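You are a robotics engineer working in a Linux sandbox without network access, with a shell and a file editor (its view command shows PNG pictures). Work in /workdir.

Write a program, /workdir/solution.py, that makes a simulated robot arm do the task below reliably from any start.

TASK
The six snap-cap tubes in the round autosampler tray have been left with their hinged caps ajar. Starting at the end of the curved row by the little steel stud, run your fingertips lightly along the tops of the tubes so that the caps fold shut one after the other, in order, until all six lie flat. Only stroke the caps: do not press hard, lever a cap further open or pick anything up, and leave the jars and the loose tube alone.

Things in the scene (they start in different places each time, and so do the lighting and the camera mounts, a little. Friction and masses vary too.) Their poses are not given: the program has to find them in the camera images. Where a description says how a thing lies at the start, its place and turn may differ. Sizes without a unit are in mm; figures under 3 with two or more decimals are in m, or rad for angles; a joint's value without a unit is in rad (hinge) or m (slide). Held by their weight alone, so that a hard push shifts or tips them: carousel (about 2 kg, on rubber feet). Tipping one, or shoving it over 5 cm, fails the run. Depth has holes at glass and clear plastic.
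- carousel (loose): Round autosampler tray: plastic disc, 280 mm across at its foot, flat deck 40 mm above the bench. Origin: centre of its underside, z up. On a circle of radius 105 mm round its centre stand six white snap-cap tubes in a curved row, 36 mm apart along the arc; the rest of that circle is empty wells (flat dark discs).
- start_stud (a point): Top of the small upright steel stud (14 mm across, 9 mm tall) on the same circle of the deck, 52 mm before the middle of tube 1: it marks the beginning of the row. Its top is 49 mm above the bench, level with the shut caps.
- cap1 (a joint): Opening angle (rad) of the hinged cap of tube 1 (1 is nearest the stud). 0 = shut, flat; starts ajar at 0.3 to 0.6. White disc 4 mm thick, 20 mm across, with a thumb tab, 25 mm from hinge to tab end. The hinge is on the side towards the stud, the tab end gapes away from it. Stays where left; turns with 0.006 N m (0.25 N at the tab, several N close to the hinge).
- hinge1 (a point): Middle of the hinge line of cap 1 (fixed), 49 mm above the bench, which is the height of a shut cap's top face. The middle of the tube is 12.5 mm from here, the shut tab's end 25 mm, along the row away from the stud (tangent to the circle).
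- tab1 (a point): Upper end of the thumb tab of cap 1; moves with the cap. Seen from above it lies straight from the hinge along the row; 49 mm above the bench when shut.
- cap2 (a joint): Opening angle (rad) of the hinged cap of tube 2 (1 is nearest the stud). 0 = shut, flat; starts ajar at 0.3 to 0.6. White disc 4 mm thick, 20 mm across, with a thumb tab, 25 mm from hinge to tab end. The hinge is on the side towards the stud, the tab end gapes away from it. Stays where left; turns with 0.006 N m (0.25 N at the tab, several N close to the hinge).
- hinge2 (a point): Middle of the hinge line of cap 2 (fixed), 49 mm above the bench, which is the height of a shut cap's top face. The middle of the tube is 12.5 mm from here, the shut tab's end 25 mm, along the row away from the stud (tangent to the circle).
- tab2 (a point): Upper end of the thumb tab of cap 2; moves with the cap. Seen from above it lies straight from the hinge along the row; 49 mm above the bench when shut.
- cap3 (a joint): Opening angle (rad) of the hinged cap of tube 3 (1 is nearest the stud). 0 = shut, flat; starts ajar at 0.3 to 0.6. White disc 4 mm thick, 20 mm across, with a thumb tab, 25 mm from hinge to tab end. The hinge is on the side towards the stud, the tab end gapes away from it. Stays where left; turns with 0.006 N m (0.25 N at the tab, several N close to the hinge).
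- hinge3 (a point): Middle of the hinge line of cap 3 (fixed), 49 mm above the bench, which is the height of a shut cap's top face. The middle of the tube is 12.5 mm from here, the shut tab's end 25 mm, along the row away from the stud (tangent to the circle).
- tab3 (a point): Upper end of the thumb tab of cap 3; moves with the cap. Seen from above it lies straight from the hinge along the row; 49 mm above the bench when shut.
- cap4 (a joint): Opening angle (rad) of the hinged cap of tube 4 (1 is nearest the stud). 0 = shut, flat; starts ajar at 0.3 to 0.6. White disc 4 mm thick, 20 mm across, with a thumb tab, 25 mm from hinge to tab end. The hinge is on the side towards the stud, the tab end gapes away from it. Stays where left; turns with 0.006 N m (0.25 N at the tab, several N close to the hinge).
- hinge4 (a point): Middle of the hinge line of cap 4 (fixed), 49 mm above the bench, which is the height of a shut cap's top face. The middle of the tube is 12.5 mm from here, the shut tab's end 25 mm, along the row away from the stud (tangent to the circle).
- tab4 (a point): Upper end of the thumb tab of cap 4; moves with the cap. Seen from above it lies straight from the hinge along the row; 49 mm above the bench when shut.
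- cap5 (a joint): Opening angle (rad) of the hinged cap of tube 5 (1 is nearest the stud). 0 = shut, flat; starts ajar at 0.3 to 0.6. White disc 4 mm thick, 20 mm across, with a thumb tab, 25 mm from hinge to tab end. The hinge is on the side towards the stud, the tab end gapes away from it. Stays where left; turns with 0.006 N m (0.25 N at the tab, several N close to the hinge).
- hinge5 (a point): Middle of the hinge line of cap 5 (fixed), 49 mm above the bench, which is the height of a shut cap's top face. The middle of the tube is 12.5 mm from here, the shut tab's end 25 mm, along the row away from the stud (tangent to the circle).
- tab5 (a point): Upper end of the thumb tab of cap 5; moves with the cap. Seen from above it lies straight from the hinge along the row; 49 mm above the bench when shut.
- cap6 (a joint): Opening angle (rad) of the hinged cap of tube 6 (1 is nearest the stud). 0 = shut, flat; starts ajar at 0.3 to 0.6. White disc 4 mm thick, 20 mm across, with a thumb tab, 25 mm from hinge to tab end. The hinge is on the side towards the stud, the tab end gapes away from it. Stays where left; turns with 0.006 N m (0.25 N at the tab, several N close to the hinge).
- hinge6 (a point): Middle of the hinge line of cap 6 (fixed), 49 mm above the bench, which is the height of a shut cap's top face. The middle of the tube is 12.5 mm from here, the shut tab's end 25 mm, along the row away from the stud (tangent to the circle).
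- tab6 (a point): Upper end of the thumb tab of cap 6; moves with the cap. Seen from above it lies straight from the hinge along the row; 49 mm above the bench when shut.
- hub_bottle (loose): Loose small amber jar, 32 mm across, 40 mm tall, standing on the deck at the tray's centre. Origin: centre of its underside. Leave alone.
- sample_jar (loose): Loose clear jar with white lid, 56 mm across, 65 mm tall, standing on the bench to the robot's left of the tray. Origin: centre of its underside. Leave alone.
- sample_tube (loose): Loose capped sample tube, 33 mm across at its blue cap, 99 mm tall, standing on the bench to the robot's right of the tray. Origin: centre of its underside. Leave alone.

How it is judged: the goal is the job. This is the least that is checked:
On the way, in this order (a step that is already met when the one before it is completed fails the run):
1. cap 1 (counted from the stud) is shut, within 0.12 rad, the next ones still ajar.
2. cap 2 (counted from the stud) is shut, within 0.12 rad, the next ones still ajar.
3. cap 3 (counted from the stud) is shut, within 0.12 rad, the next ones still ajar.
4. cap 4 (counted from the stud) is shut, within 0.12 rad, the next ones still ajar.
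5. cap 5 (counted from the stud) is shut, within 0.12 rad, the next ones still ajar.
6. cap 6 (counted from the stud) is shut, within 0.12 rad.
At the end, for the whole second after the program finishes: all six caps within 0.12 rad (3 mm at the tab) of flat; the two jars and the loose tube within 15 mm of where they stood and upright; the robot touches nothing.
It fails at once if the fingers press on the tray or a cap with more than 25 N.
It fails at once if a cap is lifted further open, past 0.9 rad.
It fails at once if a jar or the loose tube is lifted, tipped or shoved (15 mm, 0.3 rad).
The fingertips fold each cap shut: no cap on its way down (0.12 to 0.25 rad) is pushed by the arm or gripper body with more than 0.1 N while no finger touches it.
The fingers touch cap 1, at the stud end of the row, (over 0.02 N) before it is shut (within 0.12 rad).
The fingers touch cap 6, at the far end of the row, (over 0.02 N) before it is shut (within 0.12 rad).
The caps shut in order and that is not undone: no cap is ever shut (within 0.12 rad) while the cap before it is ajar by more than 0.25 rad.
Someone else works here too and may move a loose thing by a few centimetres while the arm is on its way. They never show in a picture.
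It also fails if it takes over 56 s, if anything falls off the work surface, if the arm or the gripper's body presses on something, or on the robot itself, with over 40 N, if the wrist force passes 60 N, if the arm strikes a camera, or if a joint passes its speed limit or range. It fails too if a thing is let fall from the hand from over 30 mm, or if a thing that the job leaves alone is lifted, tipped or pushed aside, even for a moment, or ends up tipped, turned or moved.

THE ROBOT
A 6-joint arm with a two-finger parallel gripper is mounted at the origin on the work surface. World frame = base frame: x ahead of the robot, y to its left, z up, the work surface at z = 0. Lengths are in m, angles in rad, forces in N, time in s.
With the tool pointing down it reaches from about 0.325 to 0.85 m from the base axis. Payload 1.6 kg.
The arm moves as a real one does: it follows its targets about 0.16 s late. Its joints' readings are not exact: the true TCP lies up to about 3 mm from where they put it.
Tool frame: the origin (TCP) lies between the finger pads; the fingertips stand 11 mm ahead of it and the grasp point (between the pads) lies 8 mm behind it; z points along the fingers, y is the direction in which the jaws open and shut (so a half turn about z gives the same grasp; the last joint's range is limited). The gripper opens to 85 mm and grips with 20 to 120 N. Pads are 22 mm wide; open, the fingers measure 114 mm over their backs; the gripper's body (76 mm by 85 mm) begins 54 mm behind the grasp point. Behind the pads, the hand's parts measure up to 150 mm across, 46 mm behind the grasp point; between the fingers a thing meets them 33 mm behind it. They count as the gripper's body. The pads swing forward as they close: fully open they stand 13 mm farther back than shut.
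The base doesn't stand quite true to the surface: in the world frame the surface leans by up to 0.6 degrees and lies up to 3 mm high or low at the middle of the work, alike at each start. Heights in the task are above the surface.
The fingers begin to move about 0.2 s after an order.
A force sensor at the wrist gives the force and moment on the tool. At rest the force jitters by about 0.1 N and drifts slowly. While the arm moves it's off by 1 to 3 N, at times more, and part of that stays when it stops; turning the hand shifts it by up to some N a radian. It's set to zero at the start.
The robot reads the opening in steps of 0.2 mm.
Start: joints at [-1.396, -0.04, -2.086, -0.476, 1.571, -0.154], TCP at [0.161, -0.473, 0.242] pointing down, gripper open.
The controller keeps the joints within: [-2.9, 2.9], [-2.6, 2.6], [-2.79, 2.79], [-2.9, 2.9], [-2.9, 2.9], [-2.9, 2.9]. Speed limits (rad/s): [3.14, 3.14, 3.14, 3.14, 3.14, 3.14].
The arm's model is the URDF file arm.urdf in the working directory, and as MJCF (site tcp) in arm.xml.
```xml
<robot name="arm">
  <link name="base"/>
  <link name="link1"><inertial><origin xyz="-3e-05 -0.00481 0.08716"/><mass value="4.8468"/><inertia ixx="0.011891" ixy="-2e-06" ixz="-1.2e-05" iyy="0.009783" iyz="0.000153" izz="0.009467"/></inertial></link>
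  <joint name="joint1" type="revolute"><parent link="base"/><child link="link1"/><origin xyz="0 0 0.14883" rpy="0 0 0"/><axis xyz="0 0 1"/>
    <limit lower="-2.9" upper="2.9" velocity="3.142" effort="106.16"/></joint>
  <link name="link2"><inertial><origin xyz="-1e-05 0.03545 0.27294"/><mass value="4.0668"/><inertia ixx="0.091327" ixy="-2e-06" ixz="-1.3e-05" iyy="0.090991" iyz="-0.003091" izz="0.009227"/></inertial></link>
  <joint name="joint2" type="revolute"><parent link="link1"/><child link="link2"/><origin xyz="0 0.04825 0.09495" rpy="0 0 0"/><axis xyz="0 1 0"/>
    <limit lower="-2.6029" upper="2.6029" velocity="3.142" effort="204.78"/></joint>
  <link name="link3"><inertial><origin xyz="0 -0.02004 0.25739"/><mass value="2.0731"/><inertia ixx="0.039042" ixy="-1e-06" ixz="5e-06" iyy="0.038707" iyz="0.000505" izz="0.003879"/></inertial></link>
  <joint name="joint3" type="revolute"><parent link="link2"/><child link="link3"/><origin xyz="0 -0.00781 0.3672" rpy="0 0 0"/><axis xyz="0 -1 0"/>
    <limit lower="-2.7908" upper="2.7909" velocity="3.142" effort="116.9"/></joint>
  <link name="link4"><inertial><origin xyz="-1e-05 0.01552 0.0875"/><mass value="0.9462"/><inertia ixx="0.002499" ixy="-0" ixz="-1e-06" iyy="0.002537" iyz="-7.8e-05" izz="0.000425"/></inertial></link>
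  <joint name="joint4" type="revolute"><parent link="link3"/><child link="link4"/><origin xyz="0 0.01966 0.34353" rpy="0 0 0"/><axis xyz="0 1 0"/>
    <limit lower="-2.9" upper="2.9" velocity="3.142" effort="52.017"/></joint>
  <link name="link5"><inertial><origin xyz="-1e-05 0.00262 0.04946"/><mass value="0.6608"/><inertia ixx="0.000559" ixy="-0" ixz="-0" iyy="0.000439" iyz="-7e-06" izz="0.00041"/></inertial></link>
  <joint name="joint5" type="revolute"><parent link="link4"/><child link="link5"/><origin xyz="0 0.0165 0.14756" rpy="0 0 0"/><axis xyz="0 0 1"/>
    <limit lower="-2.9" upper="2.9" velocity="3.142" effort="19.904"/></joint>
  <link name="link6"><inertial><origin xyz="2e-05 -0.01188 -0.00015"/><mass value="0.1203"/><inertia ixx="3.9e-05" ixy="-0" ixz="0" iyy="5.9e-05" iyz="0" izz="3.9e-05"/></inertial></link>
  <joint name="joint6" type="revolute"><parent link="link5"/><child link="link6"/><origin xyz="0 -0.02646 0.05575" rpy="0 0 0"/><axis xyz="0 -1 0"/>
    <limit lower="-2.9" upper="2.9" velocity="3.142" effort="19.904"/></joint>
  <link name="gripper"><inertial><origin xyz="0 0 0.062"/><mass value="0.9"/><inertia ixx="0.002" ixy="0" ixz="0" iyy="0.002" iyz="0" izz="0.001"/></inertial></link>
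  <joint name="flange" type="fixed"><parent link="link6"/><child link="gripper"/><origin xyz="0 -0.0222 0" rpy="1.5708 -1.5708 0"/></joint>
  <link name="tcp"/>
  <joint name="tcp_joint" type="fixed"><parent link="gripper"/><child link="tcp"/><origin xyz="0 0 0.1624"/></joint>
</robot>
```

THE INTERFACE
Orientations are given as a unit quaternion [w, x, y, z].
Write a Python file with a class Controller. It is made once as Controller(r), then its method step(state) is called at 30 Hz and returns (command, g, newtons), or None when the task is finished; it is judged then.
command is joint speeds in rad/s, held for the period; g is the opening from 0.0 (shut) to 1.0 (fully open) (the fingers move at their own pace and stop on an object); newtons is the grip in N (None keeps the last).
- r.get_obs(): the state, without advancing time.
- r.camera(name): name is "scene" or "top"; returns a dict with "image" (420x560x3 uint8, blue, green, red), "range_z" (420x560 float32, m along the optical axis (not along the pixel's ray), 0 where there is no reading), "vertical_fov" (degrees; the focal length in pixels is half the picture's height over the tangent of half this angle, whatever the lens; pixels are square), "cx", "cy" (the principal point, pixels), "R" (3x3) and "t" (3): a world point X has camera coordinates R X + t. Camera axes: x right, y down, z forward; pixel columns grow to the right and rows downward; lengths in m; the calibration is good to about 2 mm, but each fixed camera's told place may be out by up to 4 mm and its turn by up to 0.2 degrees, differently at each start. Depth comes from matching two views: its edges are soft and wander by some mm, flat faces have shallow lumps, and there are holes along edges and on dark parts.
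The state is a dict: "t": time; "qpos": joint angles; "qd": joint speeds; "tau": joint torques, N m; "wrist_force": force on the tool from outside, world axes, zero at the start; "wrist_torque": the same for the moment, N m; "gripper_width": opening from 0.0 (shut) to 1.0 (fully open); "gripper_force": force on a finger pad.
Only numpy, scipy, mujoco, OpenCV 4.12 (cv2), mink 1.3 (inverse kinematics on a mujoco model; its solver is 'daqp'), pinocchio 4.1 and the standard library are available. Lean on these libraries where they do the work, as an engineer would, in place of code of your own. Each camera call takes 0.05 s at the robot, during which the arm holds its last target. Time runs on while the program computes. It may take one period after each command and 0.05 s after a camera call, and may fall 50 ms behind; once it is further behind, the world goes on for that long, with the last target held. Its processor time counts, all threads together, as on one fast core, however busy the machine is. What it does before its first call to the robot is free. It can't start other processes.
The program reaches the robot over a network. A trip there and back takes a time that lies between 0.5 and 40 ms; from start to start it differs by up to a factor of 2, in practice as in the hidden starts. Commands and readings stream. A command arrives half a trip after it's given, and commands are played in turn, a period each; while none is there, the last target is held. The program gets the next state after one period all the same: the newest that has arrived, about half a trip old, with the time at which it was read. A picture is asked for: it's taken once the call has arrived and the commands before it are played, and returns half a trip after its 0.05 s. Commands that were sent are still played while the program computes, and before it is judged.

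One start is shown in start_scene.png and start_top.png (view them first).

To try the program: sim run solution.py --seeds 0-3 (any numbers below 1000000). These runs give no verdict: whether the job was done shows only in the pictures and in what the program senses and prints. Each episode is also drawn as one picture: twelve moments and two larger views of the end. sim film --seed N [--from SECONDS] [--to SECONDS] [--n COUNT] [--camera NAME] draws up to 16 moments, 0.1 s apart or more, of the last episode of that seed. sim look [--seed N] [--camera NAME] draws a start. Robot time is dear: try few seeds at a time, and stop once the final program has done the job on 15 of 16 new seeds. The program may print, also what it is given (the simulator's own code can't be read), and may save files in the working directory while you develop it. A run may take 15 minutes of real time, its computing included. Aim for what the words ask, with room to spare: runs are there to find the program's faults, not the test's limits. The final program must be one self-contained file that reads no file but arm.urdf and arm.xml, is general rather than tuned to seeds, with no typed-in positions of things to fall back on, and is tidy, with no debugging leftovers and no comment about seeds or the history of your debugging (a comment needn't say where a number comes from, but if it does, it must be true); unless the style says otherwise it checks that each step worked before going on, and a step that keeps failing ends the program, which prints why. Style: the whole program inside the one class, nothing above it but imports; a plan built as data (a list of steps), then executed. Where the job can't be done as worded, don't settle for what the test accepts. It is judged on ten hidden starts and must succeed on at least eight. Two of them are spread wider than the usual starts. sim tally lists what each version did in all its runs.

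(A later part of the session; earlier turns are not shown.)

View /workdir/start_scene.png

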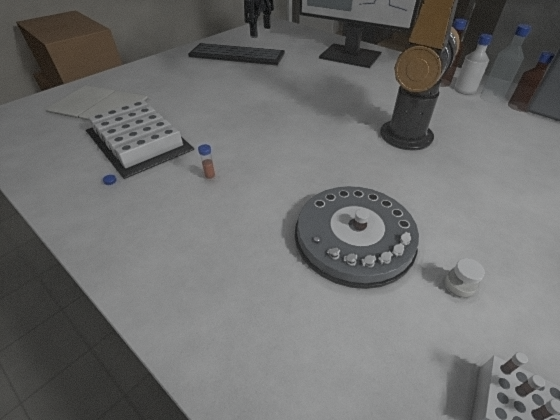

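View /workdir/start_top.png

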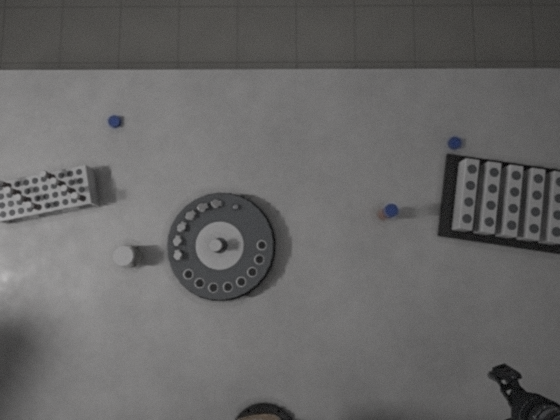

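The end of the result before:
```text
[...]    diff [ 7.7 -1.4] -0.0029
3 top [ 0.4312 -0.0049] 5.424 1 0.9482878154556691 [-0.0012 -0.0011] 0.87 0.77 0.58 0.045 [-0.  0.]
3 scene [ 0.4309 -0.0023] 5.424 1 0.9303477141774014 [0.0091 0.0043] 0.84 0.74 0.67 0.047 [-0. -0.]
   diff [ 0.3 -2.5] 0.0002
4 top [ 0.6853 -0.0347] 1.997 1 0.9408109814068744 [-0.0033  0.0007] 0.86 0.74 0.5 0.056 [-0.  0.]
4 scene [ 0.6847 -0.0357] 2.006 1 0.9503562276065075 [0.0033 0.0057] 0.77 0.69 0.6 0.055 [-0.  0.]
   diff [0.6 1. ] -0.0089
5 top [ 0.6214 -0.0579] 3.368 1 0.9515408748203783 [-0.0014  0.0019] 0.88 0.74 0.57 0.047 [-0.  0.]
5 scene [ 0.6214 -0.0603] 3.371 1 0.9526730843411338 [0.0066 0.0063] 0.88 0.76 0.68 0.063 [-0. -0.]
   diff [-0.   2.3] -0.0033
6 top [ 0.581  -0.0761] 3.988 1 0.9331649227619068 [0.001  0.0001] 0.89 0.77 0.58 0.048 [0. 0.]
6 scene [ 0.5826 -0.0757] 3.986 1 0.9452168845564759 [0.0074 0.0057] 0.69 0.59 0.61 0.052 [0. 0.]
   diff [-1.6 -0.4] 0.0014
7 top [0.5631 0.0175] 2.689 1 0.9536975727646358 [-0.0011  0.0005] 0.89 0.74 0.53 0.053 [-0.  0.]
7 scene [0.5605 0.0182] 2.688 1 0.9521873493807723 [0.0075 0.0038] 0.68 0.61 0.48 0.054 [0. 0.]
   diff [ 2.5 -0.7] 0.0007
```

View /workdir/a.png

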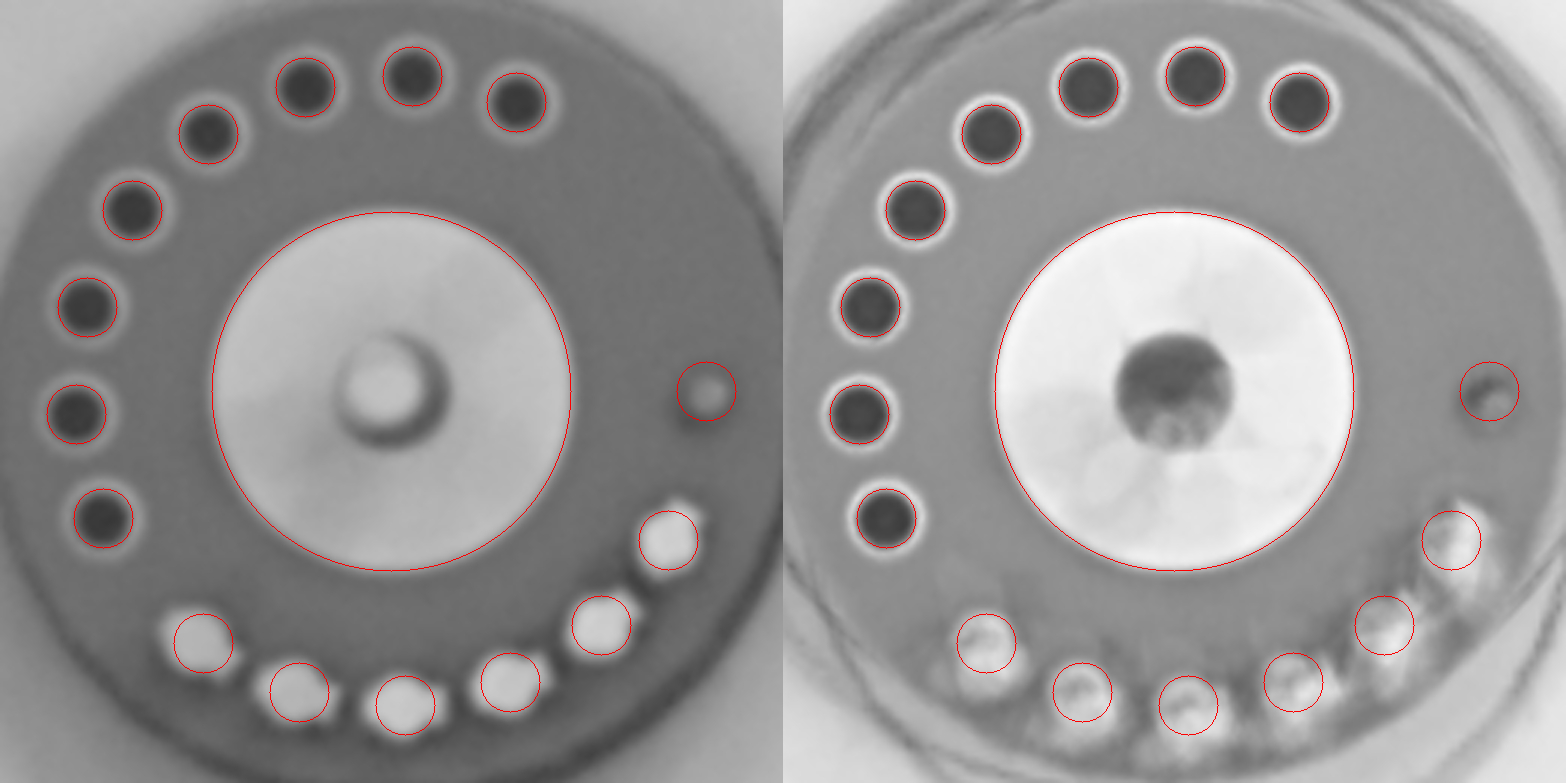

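```bash
cd /workdir; cat > solution.py <<'E'
import cv2
import mink
import mujoco
import numpy as np


class Controller:
    """Strokes the six caps of the autosampler tray shut with the closed fingertips.

    The cameras give the tray's place and turn, three light touches give the height of the
    row, and one continuous stroke from the stud folds the caps. Places on the tray are
    written (arc, radius, height): metres along the row from the stud, from the tray's
    centre, and of the fingertips above the top of a shut cap.
    """

    # The tray.
    DECK = 0.040
    CAP_TOP = 0.049
    DECK_RADIUS = 0.130
    DISC_RADIUS = 0.060                     # pale disc in the middle of the deck
    ROW_RADIUS = 0.105
    PITCH = 0.036
    TUBES = 0.052 + PITCH * np.arange(6)    # arcs from the stud
    WELLS = 0.286 + PITCH * np.arange(8)
    HALF_VIEW = 130                         # half width of a plan view, in pixels of 1 mm

    # The motion.
    DT = 1 / 30
    FINGERTIP = 0.011                       # ahead of the TCP
    TRAVEL_HEIGHT = 0.140
    HOVER_HEIGHT = 0.030
    TOUCH_SPEED = 0.004
    TOUCH_FORCE = 1.2
    STROKE_SPEED = 0.022
    GRIP = 20.0

    def __init__(self, r):
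        self.robot = r
        model = mujoco.MjModel.from_xml_path("arm.xml")
        self.target = mink.Configuration(model)
        self.sensed = mink.Configuration(model)
        self.task = mink.FrameTask("tcp", "site", 1.0, [1.0, 1.0, 0.01])
        self.limits = [mink.ConfigurationLimit(model, min_distance_from_limits=0.08)]

        side = np.arange(-self.HALF_VIEW, self.HALF_VIEW + 1) * 1e-3
        self.grid = np.stack(np.meshgrid(side, side), -1)
        self.drawings = {sense: self.draw_tray(sense) for sense in (1, -1)}

        self.state = r.get_obs()
        self.target.update(self.state["qpos"])
        self.home = self.target.q
        self.touches = {}
        self.program = self.execute()

    def step(self, state):
        self.state = state
        speeds = next(self.program, None)
        return None if speeds is None else (speeds, 0.0, self.GRIP)

    # ---------------------------------------------------------------- vision

    def draw_tray(self, sense):
        """Plan views of the tray in log brightness, stud on the x axis; sense 1 is anticlockwise."""
        def distance(arcs):
            middles = self.ROW_RADIUS * self.heading(sense * arcs / self.ROW_RADIUS)
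            return np.min([np.linalg.norm(self.grid - m, axis=-1) for m in middles], axis=0)

        def soften(image):
            return cv2.GaussianBlur(image.astype(np.float32), (0, 0), 1.5)

        radius, well = np.linalg.norm(self.grid, axis=-1), distance(self.WELLS)
        deck = np.select([radius < self.DISC_RADIUS, well < 0.0095, well < 0.012], [0.6, -0.7, 0.5])
        disc_edge = abs(radius - self.DISC_RADIUS) < 0.011
        return {"deck": soften(deck), "caps": soften(0.6 * (distance(self.TUBES) < 0.010)),
                "disc_edge": disc_edge, "marks": disc_edge | (well < 0.018)}

    @staticmethod
    def heading(angle):
        return np.stack([np.cos(angle), np.sin(angle)], -1)

    @staticmethod
    def turned(xy, angle):
        return xy @ np.array([[np.cos(angle), np.sin(angle)], [-np.sin(angle), np.cos(angle)]])

    def picture(self, name):
        """A camera's picture, with layers of log brightness and of world height (NaN in holes)."""
        cam = dict(self.robot.camera(name))
        depth, up = cam["range_z"], cam["R"][:, 2]
        cam["f"] = depth.shape[0] / 2 / np.tan(np.radians(cam["vertical_fov"]) / 2)
        v, u = np.indices(depth.shape)
        slope = ((u - cam["cx"]) * up[0] + (v - cam["cy"]) * up[1]) / cam["f"] + up[2]
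        cam["height"] = np.where(depth > 0, depth * slope - cam["t"] @ up, np.nan).astype(np.float32)
        cam["grey"] = np.log(cv2.cvtColor(cam["image"], cv2.COLOR_BGR2GRAY).astype(np.float32) + 5)
        return cam

    @staticmethod
    def sample(cam, layer, xy, z):
        """A layer of the picture, read at a grid of world points on the level z."""
        p = xy @ cam["R"][:, :2].T + (z * cam["R"][:, 2] + cam["t"])
        pixels = cam["f"] * p[..., :2] / p[..., 2:] + (cam["cx"], cam["cy"])
        return cv2.remap(cam[layer], pixels.astype(np.float32), None, cv2.INTER_LINEAR)

    def plan_view(self, cam, layer, tray, rise=0.0):
        xy = tray["centre"] + self.turned(self.grid, tray["turn"])
        return self.sample(cam, layer, xy, tray["deck"] + rise)

    def search_tray(self, cam):
        """Rough pose of the tray: its outline in the depth, its disc, then its wells and caps."""
        cell, reach = 0.004, 40
        bench = np.stack(np.meshgrid(np.arange(0.1, 1.05, cell), np.arange(-0.55, 0.55, cell)), -1)
        height = self.sample(cam, "height", bench, self.DECK)
        raised = np.select([abs(height - self.DECK) < 0.02, height < 0.02], [1, -1]).astype(np.float32)
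        radius = cell * np.hypot(*np.mgrid[-reach:reach + 1, -reach:reach + 1])
        outline = np.select([radius < self.DECK_RADIUS, radius < reach * cell], [1, -1]).astype(np.float32)
        column, row = cv2.minMaxLoc(cv2.matchTemplate(raised, outline, cv2.TM_CCORR))[3]
        on_deck = height[row:row + 2 * reach + 1, column:column + 2 * reach + 1][radius < 0.09]
        tray = {"centre": bench[row + reach, column + reach], "turn": 0.0, "deck": np.nanmedian(on_deck)}

        slack, drawing = 25, self.drawings[1]
        disc = drawing["disc_edge"] * (drawing["deck"] - drawing["deck"][drawing["disc_edge"]].mean())
        match = cv2.matchTemplate(self.plan_view(cam, "grey", tray), disc[slack:-slack, slack:-slack], cv2.TM_CCORR)
        tray["centre"] = tray["centre"] + (np.array(cv2.minMaxLoc(match)[3]) - slack) * 1e-3

        def unroll(view):
            half, middle = self.HALF_VIEW, round(self.ROW_RADIUS * 1e3)
            return cv2.warpPolar(view, (half, 360), (half, half), half, cv2.INTER_LINEAR)[:, middle - 7:middle + 8]

        scores = {sense: 0.0 for sense in self.drawings}
        for part, rise in (("deck", 0.0), ("caps", 0.014)):
            band = np.tile(unroll(self.plan_view(cam, "grey", tray, rise)), (2, 1))[:-1]
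            for sense, drawing in self.drawings.items():
                scores[sense] += cv2.matchTemplate(band, unroll(drawing[part]), cv2.TM_CCOEFF_NORMED)[:, 0]
        tray["sense"] = max(scores, key=lambda sense: scores[sense].max())
        tray["turn"] = np.radians(scores[tray["sense"]].argmax())
        self.scores = scores
        return tray

    def align_tray(self, cam, tray):
        """The pose refined on the deck's markings that are in view, or None if they do not match."""
        drawing, half = self.drawings[tray["sense"]], self.HALF_VIEW
        hidden = ~(self.plan_view(cam, "height", tray) < tray["deck"] + 0.02)
        hidden = cv2.dilate(cv2.medianBlur(hidden.astype(np.uint8), 9), np.ones((11, 11), np.uint8))
        mask = (drawing["marks"] & (hidden == 0)).astype(np.uint8)
        try:
            match, warp = cv2.findTransformECC(
                self.plan_view(cam, "grey", tray), drawing["deck"], np.eye(2, 3, dtype=np.float32),
                cv2.MOTION_EUCLIDEAN, (cv2.TERM_CRITERIA_COUNT | cv2.TERM_CRITERIA_EPS, 20, 1e-4), mask, 3)
        except cv2.error:
            return None
        self.match = match
        if match < 0.75:
            return None
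        warp = cv2.invertAffineTransform(warp)
        shift = (warp @ (half, half, 1) - half) * 1e-3
        return dict(tray, centre=tray["centre"] + self.turned(shift, tray["turn"]),
                    turn=tray["turn"] + np.arctan2(warp[1, 0], warp[0, 0]))

    # ---------------------------------------------------------------- motion

    def tip(self):
        """Where the joint readings put the fingertips."""
        self.sensed.update(self.state["qpos"])
        return self.sensed.get_transform_frame_to_world("tcp", "site").translation() - (0, 0, self.FINGERTIP)

    def pose(self, place):
        """Tool pose at a place on the tray: pointing down, the pads' width across the row."""
        arc, radius, height = place
        angle = self.tray["turn"] + self.tray["sense"] * arc / self.ROW_RADIUS
        xy = self.tray["centre"] + radius * self.heading(angle)
        z = self.level @ (*xy, 1.0) + height + self.FINGERTIP
        rotation = mink.SO3.from_rpy_radians(np.pi, 0.0, angle + self.half_turn)
        return mink.SE3.from_rotation_and_translation(rotation, np.array([*xy, z]))

    def solve(self, pose, start, iterations):
        self.sensed.update(start)
        self.task.set_target(pose)
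        for _ in range(iterations):
            speeds = mink.solve_ik(self.sensed, [self.task], 1.0, "daqp", 1e-9, limits=self.limits)
            self.sensed.integrate_inplace(speeds / max(1.0, abs(speeds).max() / 0.3), 1.0)
        return self.sensed.q

    def command(self, q):
        """Joint speeds that bring the arm's target to q in one period."""
        speeds = (q - self.target.q) / self.DT
        speeds /= max(1.0, abs(speeds).max() / 2.2)
        self.target.update(self.target.q + speeds * self.DT)
        return speeds

    def aim(self, place):
        self.place = np.array(place, float)
        return self.command(self.solve(self.pose(place), self.target.q, 2))

    def ease(self, seconds):
        t = np.linspace(0, 1, int(np.ceil(seconds / self.DT)) + 1)[1:]
        return t ** 3 * (10 - 15 * t + 6 * t ** 2)

    def rest(self, seconds):
        """Holds still; returns the mean wrist force of the last few readings."""
        forces = []
        for _ in range(round(seconds / self.DT)):
            yield np.zeros(6)
            forces.append(self.state["wrist_force"])
        return np.mean(forces[-4:], axis=0)

    def swing(self, goal):
        start = self.target.q
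        for share in self.ease(0.6 + abs(goal - start).max() / 1.0):
            yield self.command(start + share * (goal - start))

    def glide(self, place):
        start, way = self.place, place - self.place
        for share in self.ease(0.45 + np.linalg.norm(way) / 0.13):
            yield self.aim(start + share * way)
E
cat > t.py <<'E'
import pickle,time,numpy as np
from solution import Controller
class R:
    def __init__(s,d): s.d=d
    def get_obs(s): return s.d['obs']
    def camera(s,n): return s.d[n][0]
Controller.execute=lambda s:None
for i in range(8):
    c=Controller(R(pickle.load(open(f'data/s{i}.pkl','rb')))); T=[]
    for n in('top','scene'):
        t=time.process_time();cam=c.picture(n); tr=c.align_tray(cam,c.search_tray(cam)); t=time.process_time()-t
        b=c.scores[1].copy(); m=b.max(); b[np.arange(b.argmax()-8,b.argmax()+9)%360]=0
        print(i,n,tr['centre'].round(4),tr['turn'].round(3),tr['deck'].round(4),tr['sense'],round(c.match,2),m,b.max(),c.scores[-1].max(),round(t,3)); T.append(tr)
    print('    ',(T[0]['centre']-T[1]['centre']).round(4))
print(c.target.get_transform_frame_to_world('tcp','site').rotation().as_rpy_radians())
E
python3 t.py
```

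```text
0 top [ 6.855e-01 -1.000e-04] 2.069 0.0405 1 0.94 1.4044635 1.209533 0.7506961 0.042
0 scene [ 0.6782 -0.0014] 2.072 0.0474 1 0.93 1.2963322 1.1612291 0.8645295 0.046
     [0.0074 0.0013]
1 top [0.5618 0.0049] 1.377 0.0403 1 0.95 1.3770728 1.1766586 0.748633 0.045
1 scene [ 0.5637 -0.0026] 1.379 0.0369 1 0.95 1.407876 1.2367957 1.0019602 0.041
     [-0.0019  0.0075]
2 top [0.6479 0.0038] 2.702 0.044 1 0.94 1.40049 1.1807914 0.7947012 0.039
2 scene [0.641  0.0049] 2.705 0.0394 1 0.94 1.2933378 1.1084579 0.74117553 0.047
     [ 0.0069 -0.0011]
3 top [ 0.4311 -0.0048] 5.425 0.0384 1 0.95 1.3336244 1.1789324 0.8223639 0.045
3 scene [ 0.4297 -0.0029] 5.424 0.0388 1 0.94 1.3840722 1.0464402 0.7817053 0.045
     [ 0.0014 -0.0019]
4 top [ 0.6854 -0.0346] 1.997 0.0399 1 0.94 1.3601007 1.1660948 0.6862945 0.041
4 scene [ 0.6856 -0.034 ] 2.006 0.0425 1 0.95 1.3941028 1.2294343 0.97322315 0.038
     [-0.0002 -0.0006]
5 top [ 0.621  -0.0579] 3.368 0.0416 1 0.95 1.334267 1.1212233 0.80852574 0.038
5 scene [ 0.6237 -0.0578] 3.371 0.0443 1 0.95 1.3235307 1.1369481 0.8363107 0.042
     [-0.0026 -0.0001]
6 top [ 0.5807 -0.0762] 3.988 0.0426 1 0.93 1.3633307 1.173737 0.82914406 0.038
6 scene [ 0.5851 -0.0735] 3.986 0.044 1 0.94 1.241869 1.0502985 0.6016432 0.043
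     [-0.0044 -0.0027]
7 top [0.5626 0.0175] 2.689 0.0417 1 0.95 1.3873367 1.1542158 0.7399568 0.039
7 scene [0.5635 0.0207] 2.688 0.0451 1 0.94 1.2891072 1.0958538 0.7854581 0.041
     [-0.0009 -0.0032]
RollPitchYaw(roll=np.float64(-3.139959287143811), pitch=np.float64(0.004512632915598969), yaw=np.float64(-1.2408422474691165))
```

```bash
cd /workdir; cp solution.py base.py; cat > exp_tail.py <<'E'

    def find(self):
        fits=[]
        for n in ('top','scene'):
            cam=self.picture(n); fits.append(self.align_tray(cam,self.search_tray(cam)))
        self.tray=dict(fits[0],centre=(fits[0]['centre']+fits[1]['centre'])/2)
        self.level=np.array([0,0,self.CAP_TOP])
        print(self.tray)
    def touch(self,arc,rad,h,above):
        yield from self.glide(np.array([arc,rad,self.HOVER_HEIGHT]))
        yield from self.glide(np.array([arc,rad,h+above]))
        f0=yield from self.rest(.4)
        self.tag='touch'
        while self.state['wrist_force'][2]-f0[2]<self.TOUCH_FORCE and self.place[2]>h-.01:
            yield self.aim(self.place-(0,0,.003*self.DT))
        p=self.tip(); print(arc,rad,p.round(4),(p[2]-h).round(5),self.place[2]-h,self.state['t'])
        self.tag='up'
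        yield self.aim(self.place+(0,0,.0005))
        yield from self.glide(np.array([arc,rad,self.HOVER_HEIGHT]))
        self.tag='move'
        return p-(0,0,h)
    def execute(self):
        import pickle
        self.tag='go'; log=[]; self.pics={}
        for v in self.run():
            log.append(dict(self.state,tag=self.tag,tip=self.tip(),qc=self.target.q,cmd=self.target.get_transform_frame_to_world("tcp", "site").translation()-(0,0,.011),place=getattr(self,'place',np.zeros(3)).copy()))
            yield v
        pickle.dump((log,self.pics,self.tray,self.level),open('data/log_%d.pkl'%round(self.tray['turn']*10),'wb'))
    def run(self):
        self.find()
        self.pics['before']={n:[self.robot.camera(n) for _ in range(2)] for n in('top','scene')}
        best=None
        a=self.tray['turn']+.14/.105
        q1=np.arctan2(*(self.tray['centre']+.105*self.heading(a))[::-1])
        self.half_turn=np.pi*np.round((q1-a)/np.pi)
        seed=self.home.copy(); seed[0]=q1; seed[5]=0
        q=self.solve(self.pose((.14,.105,self.TRAVEL_HEIGHT)),seed,40); print(q)
        self.place=np.array([.275,.105,self.TRAVEL_HEIGHT])
        q=self.solve(self.pose(self.place),q,40); print(q)
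        yield from self.swing(q)
        P=[]
        P.append((yield from self.touch(.28,.105,-.009,.008)))
        self.pics['mid']={n:[self.robot.camera(n)] for n in('top','scene')}
        self.level[2]=P[0][2]
        def T(*a):
            p=yield from self.touch(*a); P.append(p)
        yield from T(.142,.070,-.009,.004)
        yield from T(-.035,.105,-.009,.004)
        yield from T(0,.105,0,.004)
        self.pics['stud']={n:[self.robot.camera(n)] for n in('top','scene')}
        P=np.array(P); A=np.c_[P[:,:2],np.ones(len(P))]
        self.level=np.linalg.lstsq(A,P[:,2])[0]; print(self.level,A@self.level-P[:,2])
        yield from self.glide(np.array([0.01,.105,.003]))
        yield from self.rest(.4)
        self.tag='stroke'
        for s in np.arange(.01,.26,self.STROKE_SPEED*self.DT):
            h=.0016-.0014*np.cos(2*np.pi*(s-self.TUBES[0]-.003)/.036)
            yield self.aim((s,.105,h))
        self.tag='end'
        yield from self.glide(np.array([.26,.105,self.TRAVEL_HEIGHT]))
        yield from self.swing(self.home)
        yield from self.rest(.4)
        self.pics['after']={n:[self.robot.camera(n) for _ in range(2)] for n in('top','scene')}
E
cat base.py exp_tail.py > exp.py; sim run exp.py --seeds 0-1; ls pics data
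```

```text
seed 0: ran (42.54 s)
  peaks (forces smoothed over 0.04 s; joint_speed as a share of its limit): {'wrist_N': 5.01, 'joint_speed': 0.6}
  printed:
    {'centre': array([ 0.68181432, -0.00079035]), 'turn': np.float64(2.068927691574364), 'deck': np.float32(0.04045237), 'sense': 1}
    [-0.18017296  0.23700365 -1.91864779 -0.58485668  1.570793   -0.440845  ]
    [-0.26611995  0.49322034 -1.54945467 -0.47188224  1.57079721 -1.81250628]
    0.28 0.105 [ 0.6857 -0.1071  0.0412] 0.05017 -0.0008999999999999963 7.9333
    0.142 0.07 [ 0.6161 -0.0213  0.041 ] 0.04997 -0.0020999999999999856 13.575
    -0.035 0.105 [0.6663 0.102  0.0418] 0.05079 -0.0013999999999999898 19.175
    0 0.105 [0.6334 0.0905 0.0505] 0.05049 -0.0016999999999999977 23.675
    [0.00734144 0.00359256 0.04552329] [ 1.88624863e-06 -3.84787312e-06 -5.01493808e-06  6.97656257e-06]
seed 1: ran (41.01 s)
  peaks (forces smoothed over 0.04 s; joint_speed as a share of its limit): {'wrist_N': 7.11, 'joint_speed': 0.58}
  printed:
    {'centre': array([0.56285805, 0.0012516 ]), 'turn': np.float64(1.3769127183765062), 'deck': np.float32(0.040250417), 'sense': 1}
    [-0.06754421 -0.05364833 -2.24368813 -0.61924217  1.57079289  0.36379872]
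    [-0.31030321  0.03081736 -2.16049168 -0.62051609  1.57079488 -1.16467457]
    0.28 0.105 [ 0.4993 -0.0825  0.0399] 0.04892 -0.0018999999999999902 7.7
    0.142 0.07 [0.5005 0.0284 0.0403] 0.04932 -0.0013999999999999898 13.1083
    -0.035 0.105 [0.6175 0.0911 0.0414] 0.05039 -0.0004999999999999952 18.4083
    0 0.105 [0.5849 0.1035 0.0502] 0.05019 -0.0006999999999999973 22.575
    [0.00728916 0.00348864 0.04556593] [ 1.34215751e-06 -2.73727168e-06 -3.56652185e-06  4.96163602e-06]
seed 0 drawn, picture: /workdir/pics/film_10_0.png
seed 1 drawn, picture: /workdir/pics/film_10_1.png
2 run
data:
log_14.pkl
log_21.pkl
s0.pkl
s1.pkl
s2.pkl
s3.pkl
s4.pkl
s5.pkl
s6.pkl
s7.pkl

pics:
film_10_0.png
film_10_1.png
```

```bash
cd /workdir; cat > pl.py <<'E'
import pickle,sys,numpy as np
import matplotlib; matplotlib.use('Agg'); import matplotlib.pyplot as plt
fs=sys.argv[1:]
fig,ax=plt.subplots(5,len(fs),figsize=(18,13),squeeze=False)
for k,f in enumerate(fs):
    log,pics,tray,level=pickle.load(open(f,'rb'))
    g=lambda n:np.array([l[n] for l in log]); t=g('t');F=g('wrist_force');tip=g('tip');cmd=g('cmd');tag=g('tag')
    h=lambda p:(p[:,2]-p[:,:2]@level[:2]-level[2])*1e3
    ax[0,k].plot(t,F); ax[0,k].grid()
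    ax[1,k].plot(t,h(tip),t,h(cmd)); ax[1,k].set_ylim(-12,10); ax[1,k].grid()
    m=tag=='stroke'
    ax[2,k].plot(t[m],F[m]); ax[2,k].grid(); ax[3,k].plot(t[m],h(tip)[m],t[m],h(cmd)[m]); ax[3,k].grid()
    i=np.where(tag=='up')[0][0]; m=slice(i-40,i+12)
    ax[4,k].plot(t[m],F[m,2],'.-',t[m],h(tip)[m]+9,'.-',t[m],h(cmd)[m]+9); ax[4,k].set_ylim(-3,6); ax[4,k].grid()
plt.tight_layout(); plt.savefig('a.png',dpi=90)
E
python3 pl.py data/log_21.pkl data/log_14.pkl
```

View /workdir/pics/film_10_0.png

View /workdir/a.png

```text
Traceback (most recent call last):
  File "/workdir/pl.py", line 2, in <module>
    import matplotlib; matplotlib.use('Agg'); import matplotlib.pyplot as plt
    ^^^^^^^^^^^^^^^^^
ModuleNotFoundError: No module named 'matplotlib'
```

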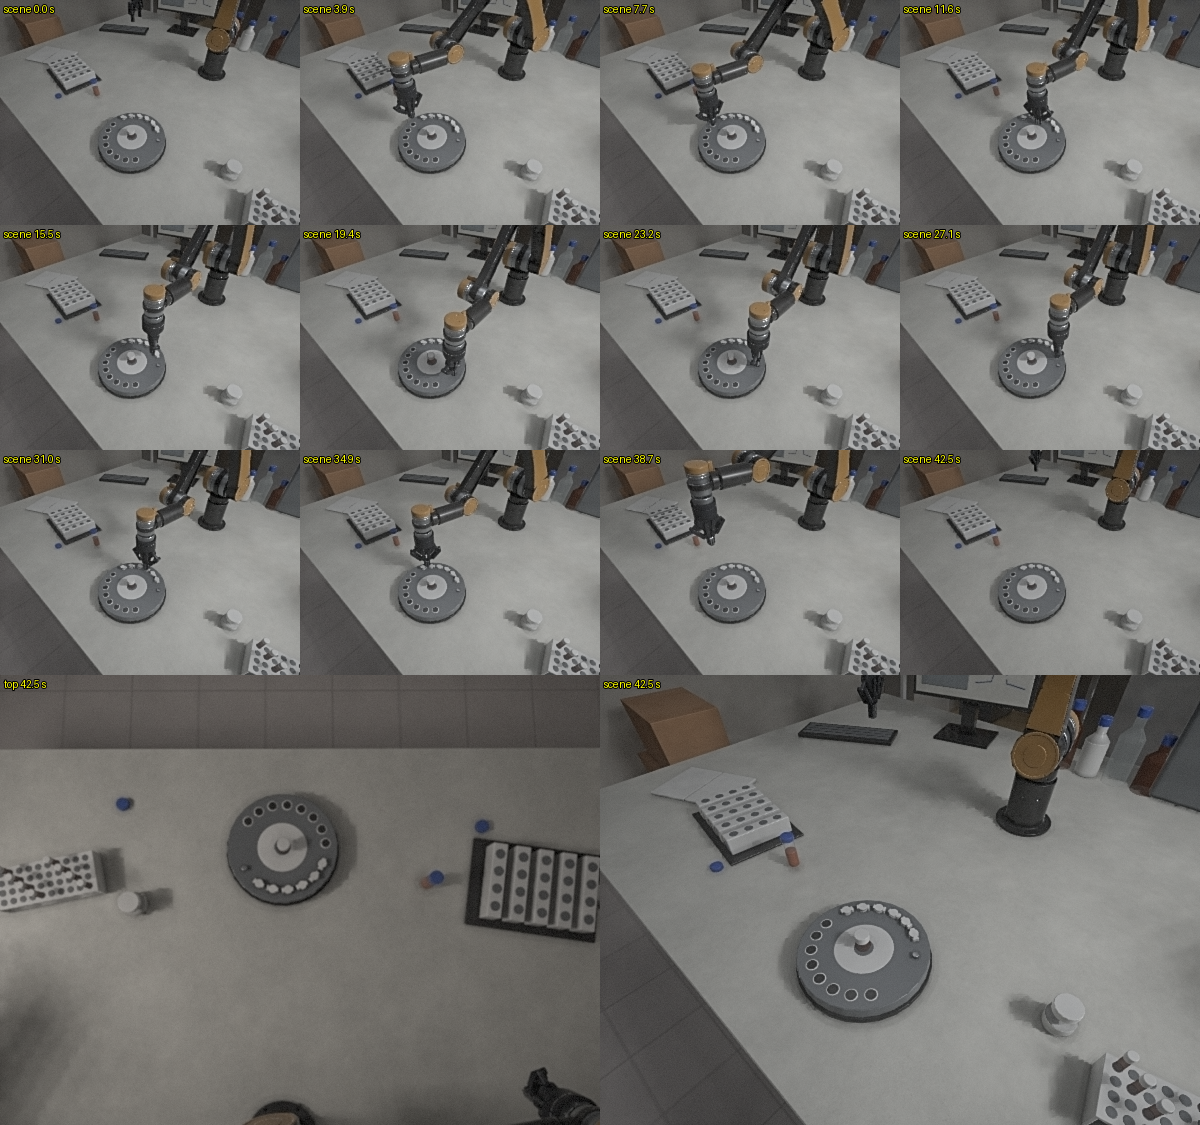

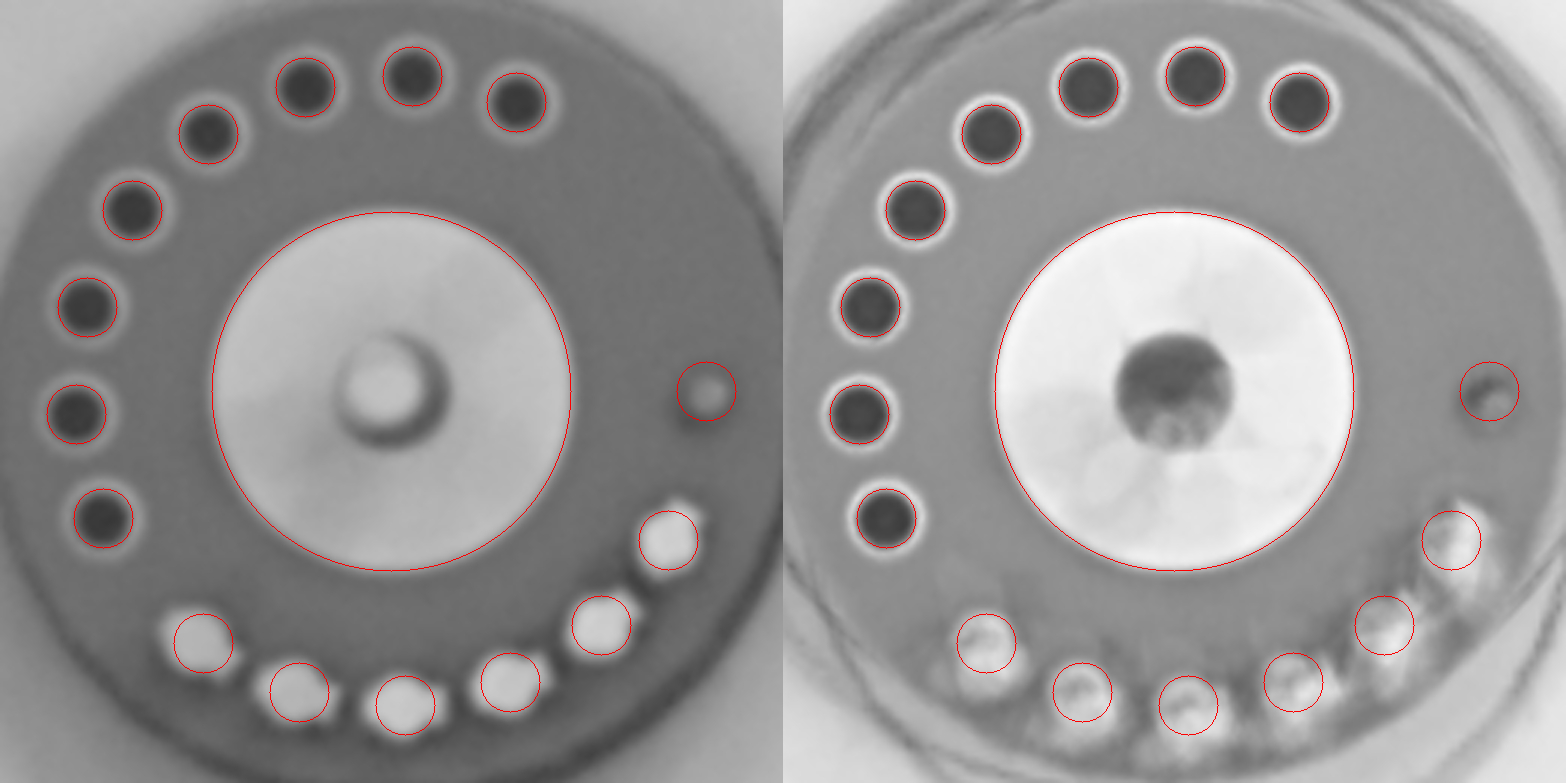

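```bash
cd /workdir; cat > pl.py <<'E'
import pickle,sys,numpy as np,cv2
def plot(t,Y,lim=None,title='',W=800,H=240):
    Y=np.column_stack(Y); im=np.full((H,W,3),255,'u1'); lo,hi=lim or (Y.min(),Y.max())
    X=lambda t_:((t_-t[0])/(t[-1]-t[0])*(W-1)); Z=lambda y:(hi-y)/(hi-lo)*(H-1)
    st=1 if hi-lo<15 else 5
    for y in np.arange(np.ceil(lo/st)*st,hi,st): cv2.line(im,(0,int(Z(y))),(W,int(Z(y))),(210,)*3 if y else (120,)*3); cv2.putText(im,'%g'%y,(0,int(Z(y))),0,.35,(0,0,0))
    for x in np.linspace(t[0],t[-1],9): cv2.putText(im,'%.1f'%x,(int(X(x)),H-3),0,.35,(0,0,0))
    for y,c in zip(Y.T,[(0,0,255),(0,160,0),(255,0,0),(0,0,0)]): cv2.polylines(im,[np.c_[X(t),Z(y).clip(-9,H+9)].astype('i4')],False,c,1,cv2.LINE_AA)
    cv2.putText(im,title,(40,12),0,.45,(0,0,0)); im[-1]=0; im[:,-1]=0; return im
if __name__=='__main__':
  cols=[]
  for f in sys.argv[1:]:
    log,pics,tray,level=pickle.load(open(f,'rb'))
    g=lambda n:np.array([l[n] for l in log]); t=g('t');F=g('wrist_force');tip=g('tip');cmd=g('cmd');tag=g('tag')
    h=lambda p:(p[:,2]-p[:,:2]@level[:2]-level[2])*1e3
    m=tag=='stroke'; i=np.where(tag=='up')[0][0]; n=slice(i-40,i+12)
    d=tip[:,:2]-tray['centre']; s=((np.arctan2(d[:,1],d[:,0])-tray['turn']+.5)%(2*np.pi)-.5)*105
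    cols.append(np.vstack([plot(t,[F],title='F'),plot(t,[h(tip),h(cmd)],(-12,10),'h tip, cmd'),plot(s[m],[F[m]],title='F stroke'),plot(s[m],[h(tip)[m],h(cmd)[m],np.hypot(*d.T)[m]*1e3-105],title='h tip, cmd, radial'),plot(t[n],[F[n,2],h(tip)[n]+9,h(cmd)[n]+9],(-3,6))]))
  cv2.imwrite('a.png',np.hstack(cols))
E
python3 pl.py data/log_21.pkl data/log_14.pkl
cat > ba.py <<'E'
import pickle,sys,numpy as np,cv2
from base import Controller
class R:
    def get_obs(s): return {'qpos':np.zeros(6)}
    def camera(s,n): return s.c
Controller.execute=lambda s:None
r=R(); c=Controller(r); rows=[]
for f in sys.argv[1:]:
    log,pics,tray,level=pickle.load(open(f,'rb')); T={}
    for k in pics:
        for n in('top','scene'):
            r.c=pics[k][n][0]; cam=c.picture(n)
            if k=='before': T[n]=c.align_tray(cam,c.search_tray(cam))
            a=c.align_tray(cam,T[n]); print(k,n,c.match,a and ((a['centre']-T[n]['centre']).round(4),round(a['turn']-T[n]['turn'],4)))
    for k in('before','after'):
      row=[]
      for n in('top','scene'):
        r.c=pics[k][n][0]; cam=c.picture(n); t=T[n]
        s,rad=np.meshgrid(np.arange(-.015,.275,.0007),np.arange(.075,.135,.0007))
        xy=t['centre']+rad[...,None]*c.heading(t['turn']+s/.105)
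        g=cv2.cvtColor((np.exp(c.sample(cam,'grey',xy,t['deck']+.009))*1.4).clip(0,255).astype('u1'),cv2.COLOR_GRAY2BGR)
        h=c.sample(cam,'height',xy,t['deck']+.009)-t['deck']
        row+=[g,cv2.applyColorMap(np.nan_to_num((h+.004)/.024*255).clip(0,255).astype('u1'),cv2.COLORMAP_JET)]
      rows.append(np.hstack(row))
cv2.imwrite('b.png',np.vstack(rows))
E
python3 ba.py data/log_21.pkl data/log_14.pkl
```

View /workdir/a.png

View /workdir/b.png

```text
before top 0.9488663632949548 (array([ 0., -0.]), np.float64(0.0001))
before scene 0.9363500353314742 (array([ 0., -0.]), np.float64(0.0002))
mid top 0.9551921952247395 (array([-0.0001,  0.0004]), np.float64(-0.0027))
mid scene 0.915920013655726 (array([-0.    ,  0.0001]), np.float64(-0.0008))
stud top 0.8791923796919134 (array([0.0003, 0.0003]), np.float64(-0.0014))
stud scene 0.8538694806057554 (array([0.0001, 0.0004]), np.float64(-0.0032))
after top 0.9445954119243423 (array([-0.    , -0.0001]), np.float64(0.0005))
after scene 0.9365998506438855 (array([-0., -0.]), np.float64(0.0002))
before top 0.9522866048869826 (array([-0., -0.]), np.float64(0.0003))
before scene 0.946060575858232 (array([-0., -0.]), np.float64(-0.0))
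mid top 0.9356952917195426 (array([0.0002, 0.0005]), np.float64(-0.0036))
mid scene 0.9431241998568309 (array([0., 0.]), np.float64(-0.0002))
stud top 0.9418035629924966 (array([0.0001, 0.0001]), np.float64(-0.0003))
stud scene 0.9453887099225884 (array([-0.,  0.]), np.float64(-0.0001))
after top 0.9521565734371982 (array([ 0.0002, -0.    ]), np.float64(-0.0009))
after scene 0.951732711764071 (array([-0., -0.]), np.float64(0.0003))
```

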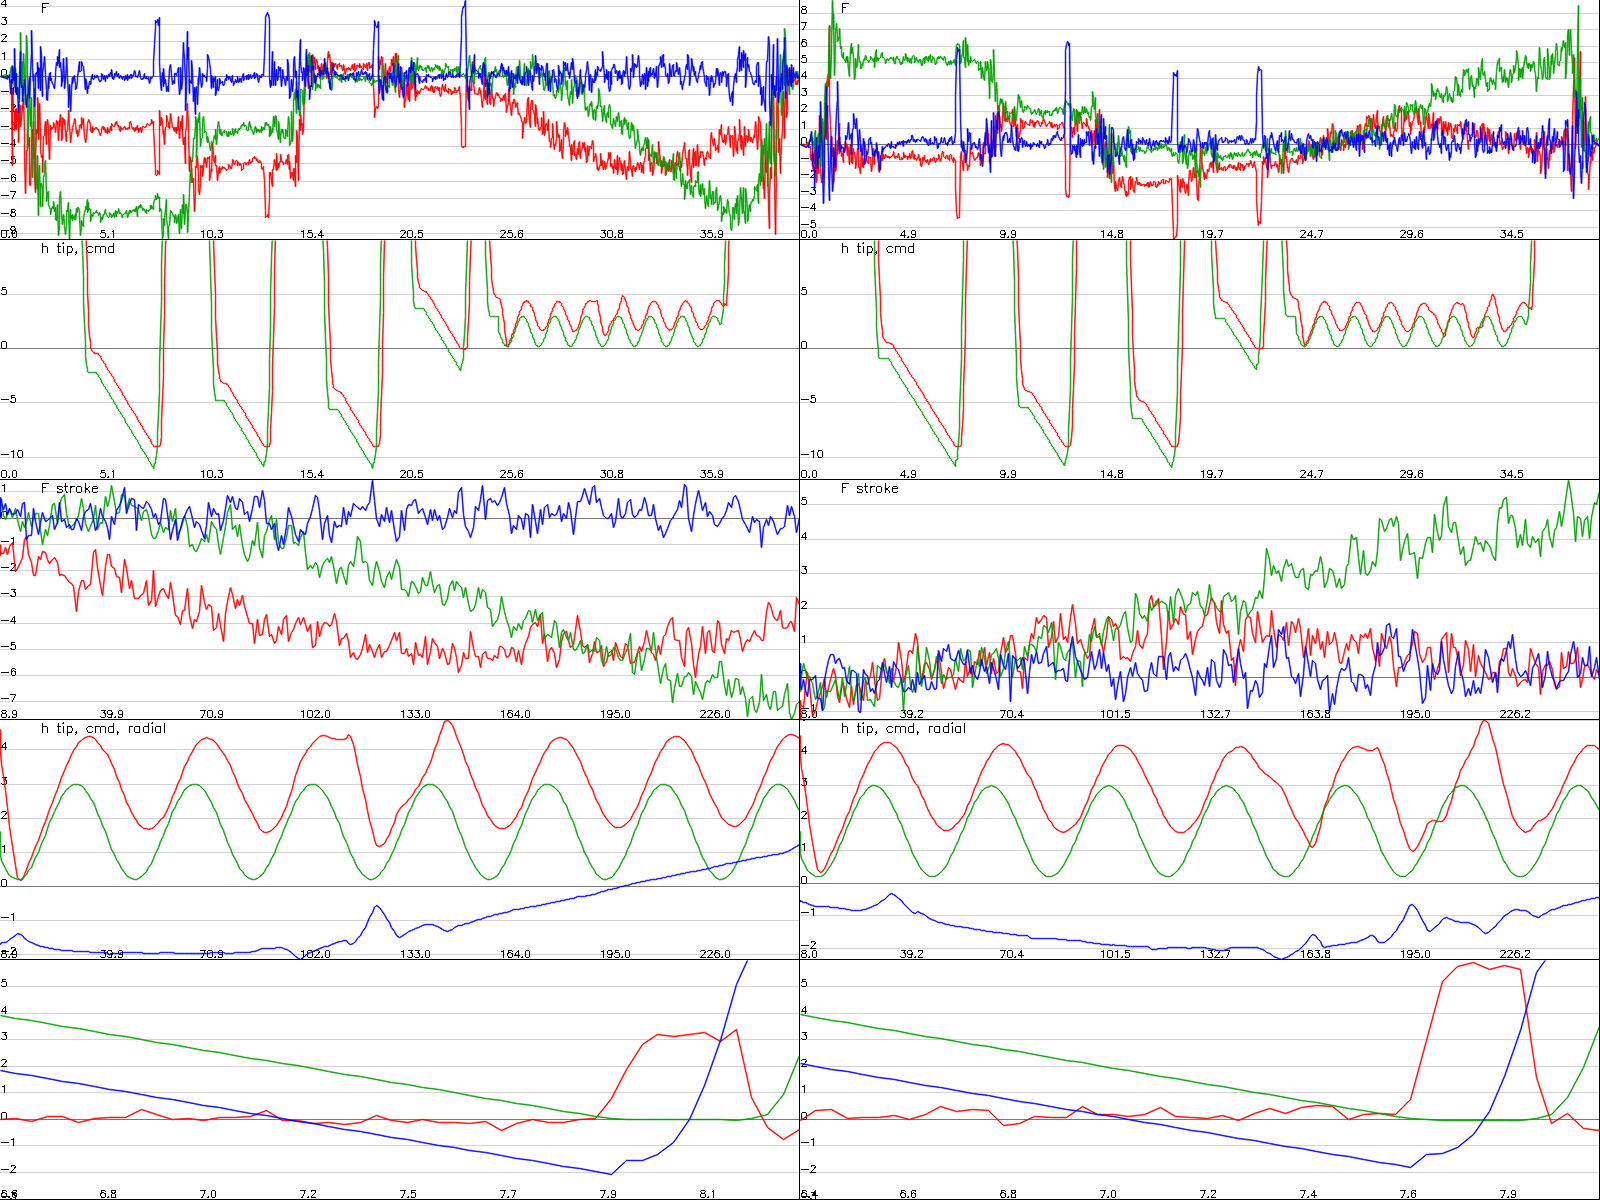

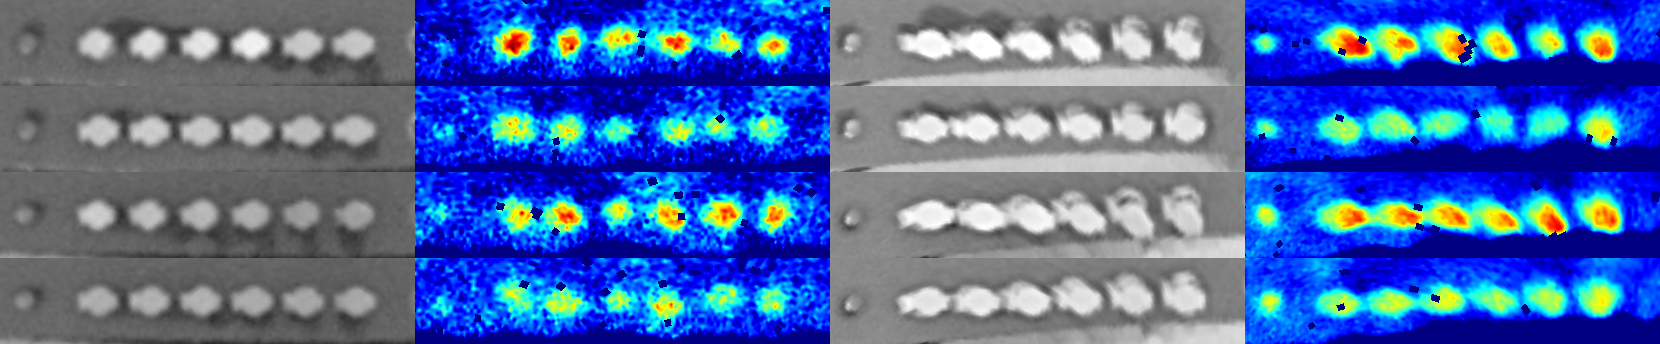

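```bash
cd /workdir; cat > o.py <<'E'
import pickle,numpy as np
np.set_printoptions(precision=2,suppress=True,linewidth=150)
for f in('data/log_21.pkl','data/log_14.pkl'):
    log,pics,tray,level=pickle.load(open(f,'rb'))
    g=lambda n:np.array([l[n] for l in log]); t=g('t');q=g('qpos');qc=g('qc');tag=g('tag')
    for i in [0,1,2,3]+[i-1 for i in range(1,len(t)) if tag[i]!=tag[i-1] and tag[i] in('touch','stroke')]+[len(t)-1]: print(round(t[i],3),(q[i]-qc[i])*1e3,(log[i]['tip']-log[i]['cmd'])*1e3,log[i]['gripper_width'],log[i]['gripper_force'])
    print(np.unique(np.diff(t).round(3),return_counts=True))
    m=np.where(tag=='stroke')[0][20:]
    for k in range(3,9):
        e=(g('tip')[m]-g('cmd')[m-k])*1e3; print(k,e.mean(0),e.std(0))
E
python3 o.py
```

```text
0.0 [-0.04 -0.02 -0.02 -0.    0.    0.05] [-0.02  0.   -0.  ] 0.9988992974238876 0.0
0.333 [-0.27 -0.15 -0.14 -0.    0.    0.41] [-0.14  0.01  0.  ] 0.9988992974238876 0.0
0.367 [-0.91 -0.44 -0.44 -0.01 -0.    1.35] [-0.46  0.01 -0.  ] 0.9988992974238876 0.0
0.4 [-2.1  -1.01 -1.02 -0.01 -0.    3.1 ] [-1.06  0.02 -0.01] 0.9988992974238876 0.0
4.933 [-1.13 -0.21  2.54 -2.31 -0.92 -0.01] [ 1.45 -1.4   1.74] 0.0 0.0
11.508 [-1.14 -0.23  2.47 -2.29 -1.1   0.36] [ 1.66 -1.2   1.61] 0.0 0.0
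17.342 [-1.19 -0.21  2.57 -2.26 -0.81  0.01] [ 1.85 -0.89  1.72] 0.0 0.0
21.742 [-1.17 -0.23  2.48 -2.26 -1.01  0.02] [ 1.81 -0.91  1.65] 0.0 0.0
25.575 [-1.08 -0.19  2.57 -2.23 -0.88  0.04] [ 1.83 -0.84  1.64] 0.0 0.0
41.008 [ 0.39  0.    2.62 -2.28 -1.5  -0.14] [ 0.13 -1.42  1.79] 0.0 0.0
(array([0.03, 0.13, 0.14, 0.33]), array([1212,    1,    1,    1]))
3 [1.23 0.25 1.45] [1.12 0.5  0.4 ]
4 [ 1.38 -0.32  1.46] [0.72 0.35 0.3 ]
5 [ 1.52 -0.89  1.46] [0.33 0.21 0.22]
6 [ 1.66 -1.47  1.47] [0.18 0.12 0.19]
7 [ 1.8  -2.04  1.48] [0.54 0.2  0.24]
8 [ 1.93 -2.61  1.49] [0.94 0.33 0.33]
0.0 [-0.08 -0.01  0.01  0.01  0.    0.07] [-0.04 -0.01  0.  ] 0.9988992974238876 0.0
0.333 [-0.62 -0.06  0.04  0.09 -0.    0.57] [-0.29 -0.1   0.03] 0.9988992974238876 0.0
0.367 [-2.02 -0.16  0.13  0.28 -0.    1.88] [-0.96 -0.32  0.09] 0.9988992974238876 0.0
0.4 [-4.64 -0.32  0.3   0.63 -0.01  4.32] [-2.19 -0.74  0.18] 0.9988992974238876 0.0
4.367 [-1.24 -0.24  2.47 -2.28 -0.9  -0.02] [ 1.56 -1.36  1.45] 0.0 0.0
11.275 [-1.14 -0.26  2.53 -2.23 -0.81  0.19] [ 1.85 -0.91  1.46] 0.0 0.0
16.875 [-1.13 -0.22  2.56 -2.24 -0.27 -0.01] [ 1.87 -0.71  1.63] 0.0 0.0
20.975 [-1.14 -0.24  2.48 -2.26 -0.97  0.01] [ 1.87 -0.79  1.59] 0.0 0.0
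24.475 [-1.16 -0.21  2.56 -2.22 -0.81  0.03] [ 1.91 -0.75  1.58] 0.0 0.0
39.475 [-0.1  -0.02  2.33 -2.28 -1.49 -0.32] [-0.12 -1.39  1.66] 0.0 0.0
(array([0.03, 0.13, 0.14, 0.33]), array([1166,    1,    1,    1]))
3 [2.36 0.42 1.33] [1.03 0.38 0.5 ]
4 [ 2.11 -0.12  1.33] [0.66 0.21 0.4 ]
5 [ 1.85 -0.65  1.33] [0.31 0.17 0.32]
6 [ 1.6  -1.18  1.34] [0.22 0.33 0.27]
7 [ 1.34 -1.71  1.34] [0.54 0.53 0.27]
8 [ 1.07 -2.24  1.35] [0.9  0.75 0.32]
```

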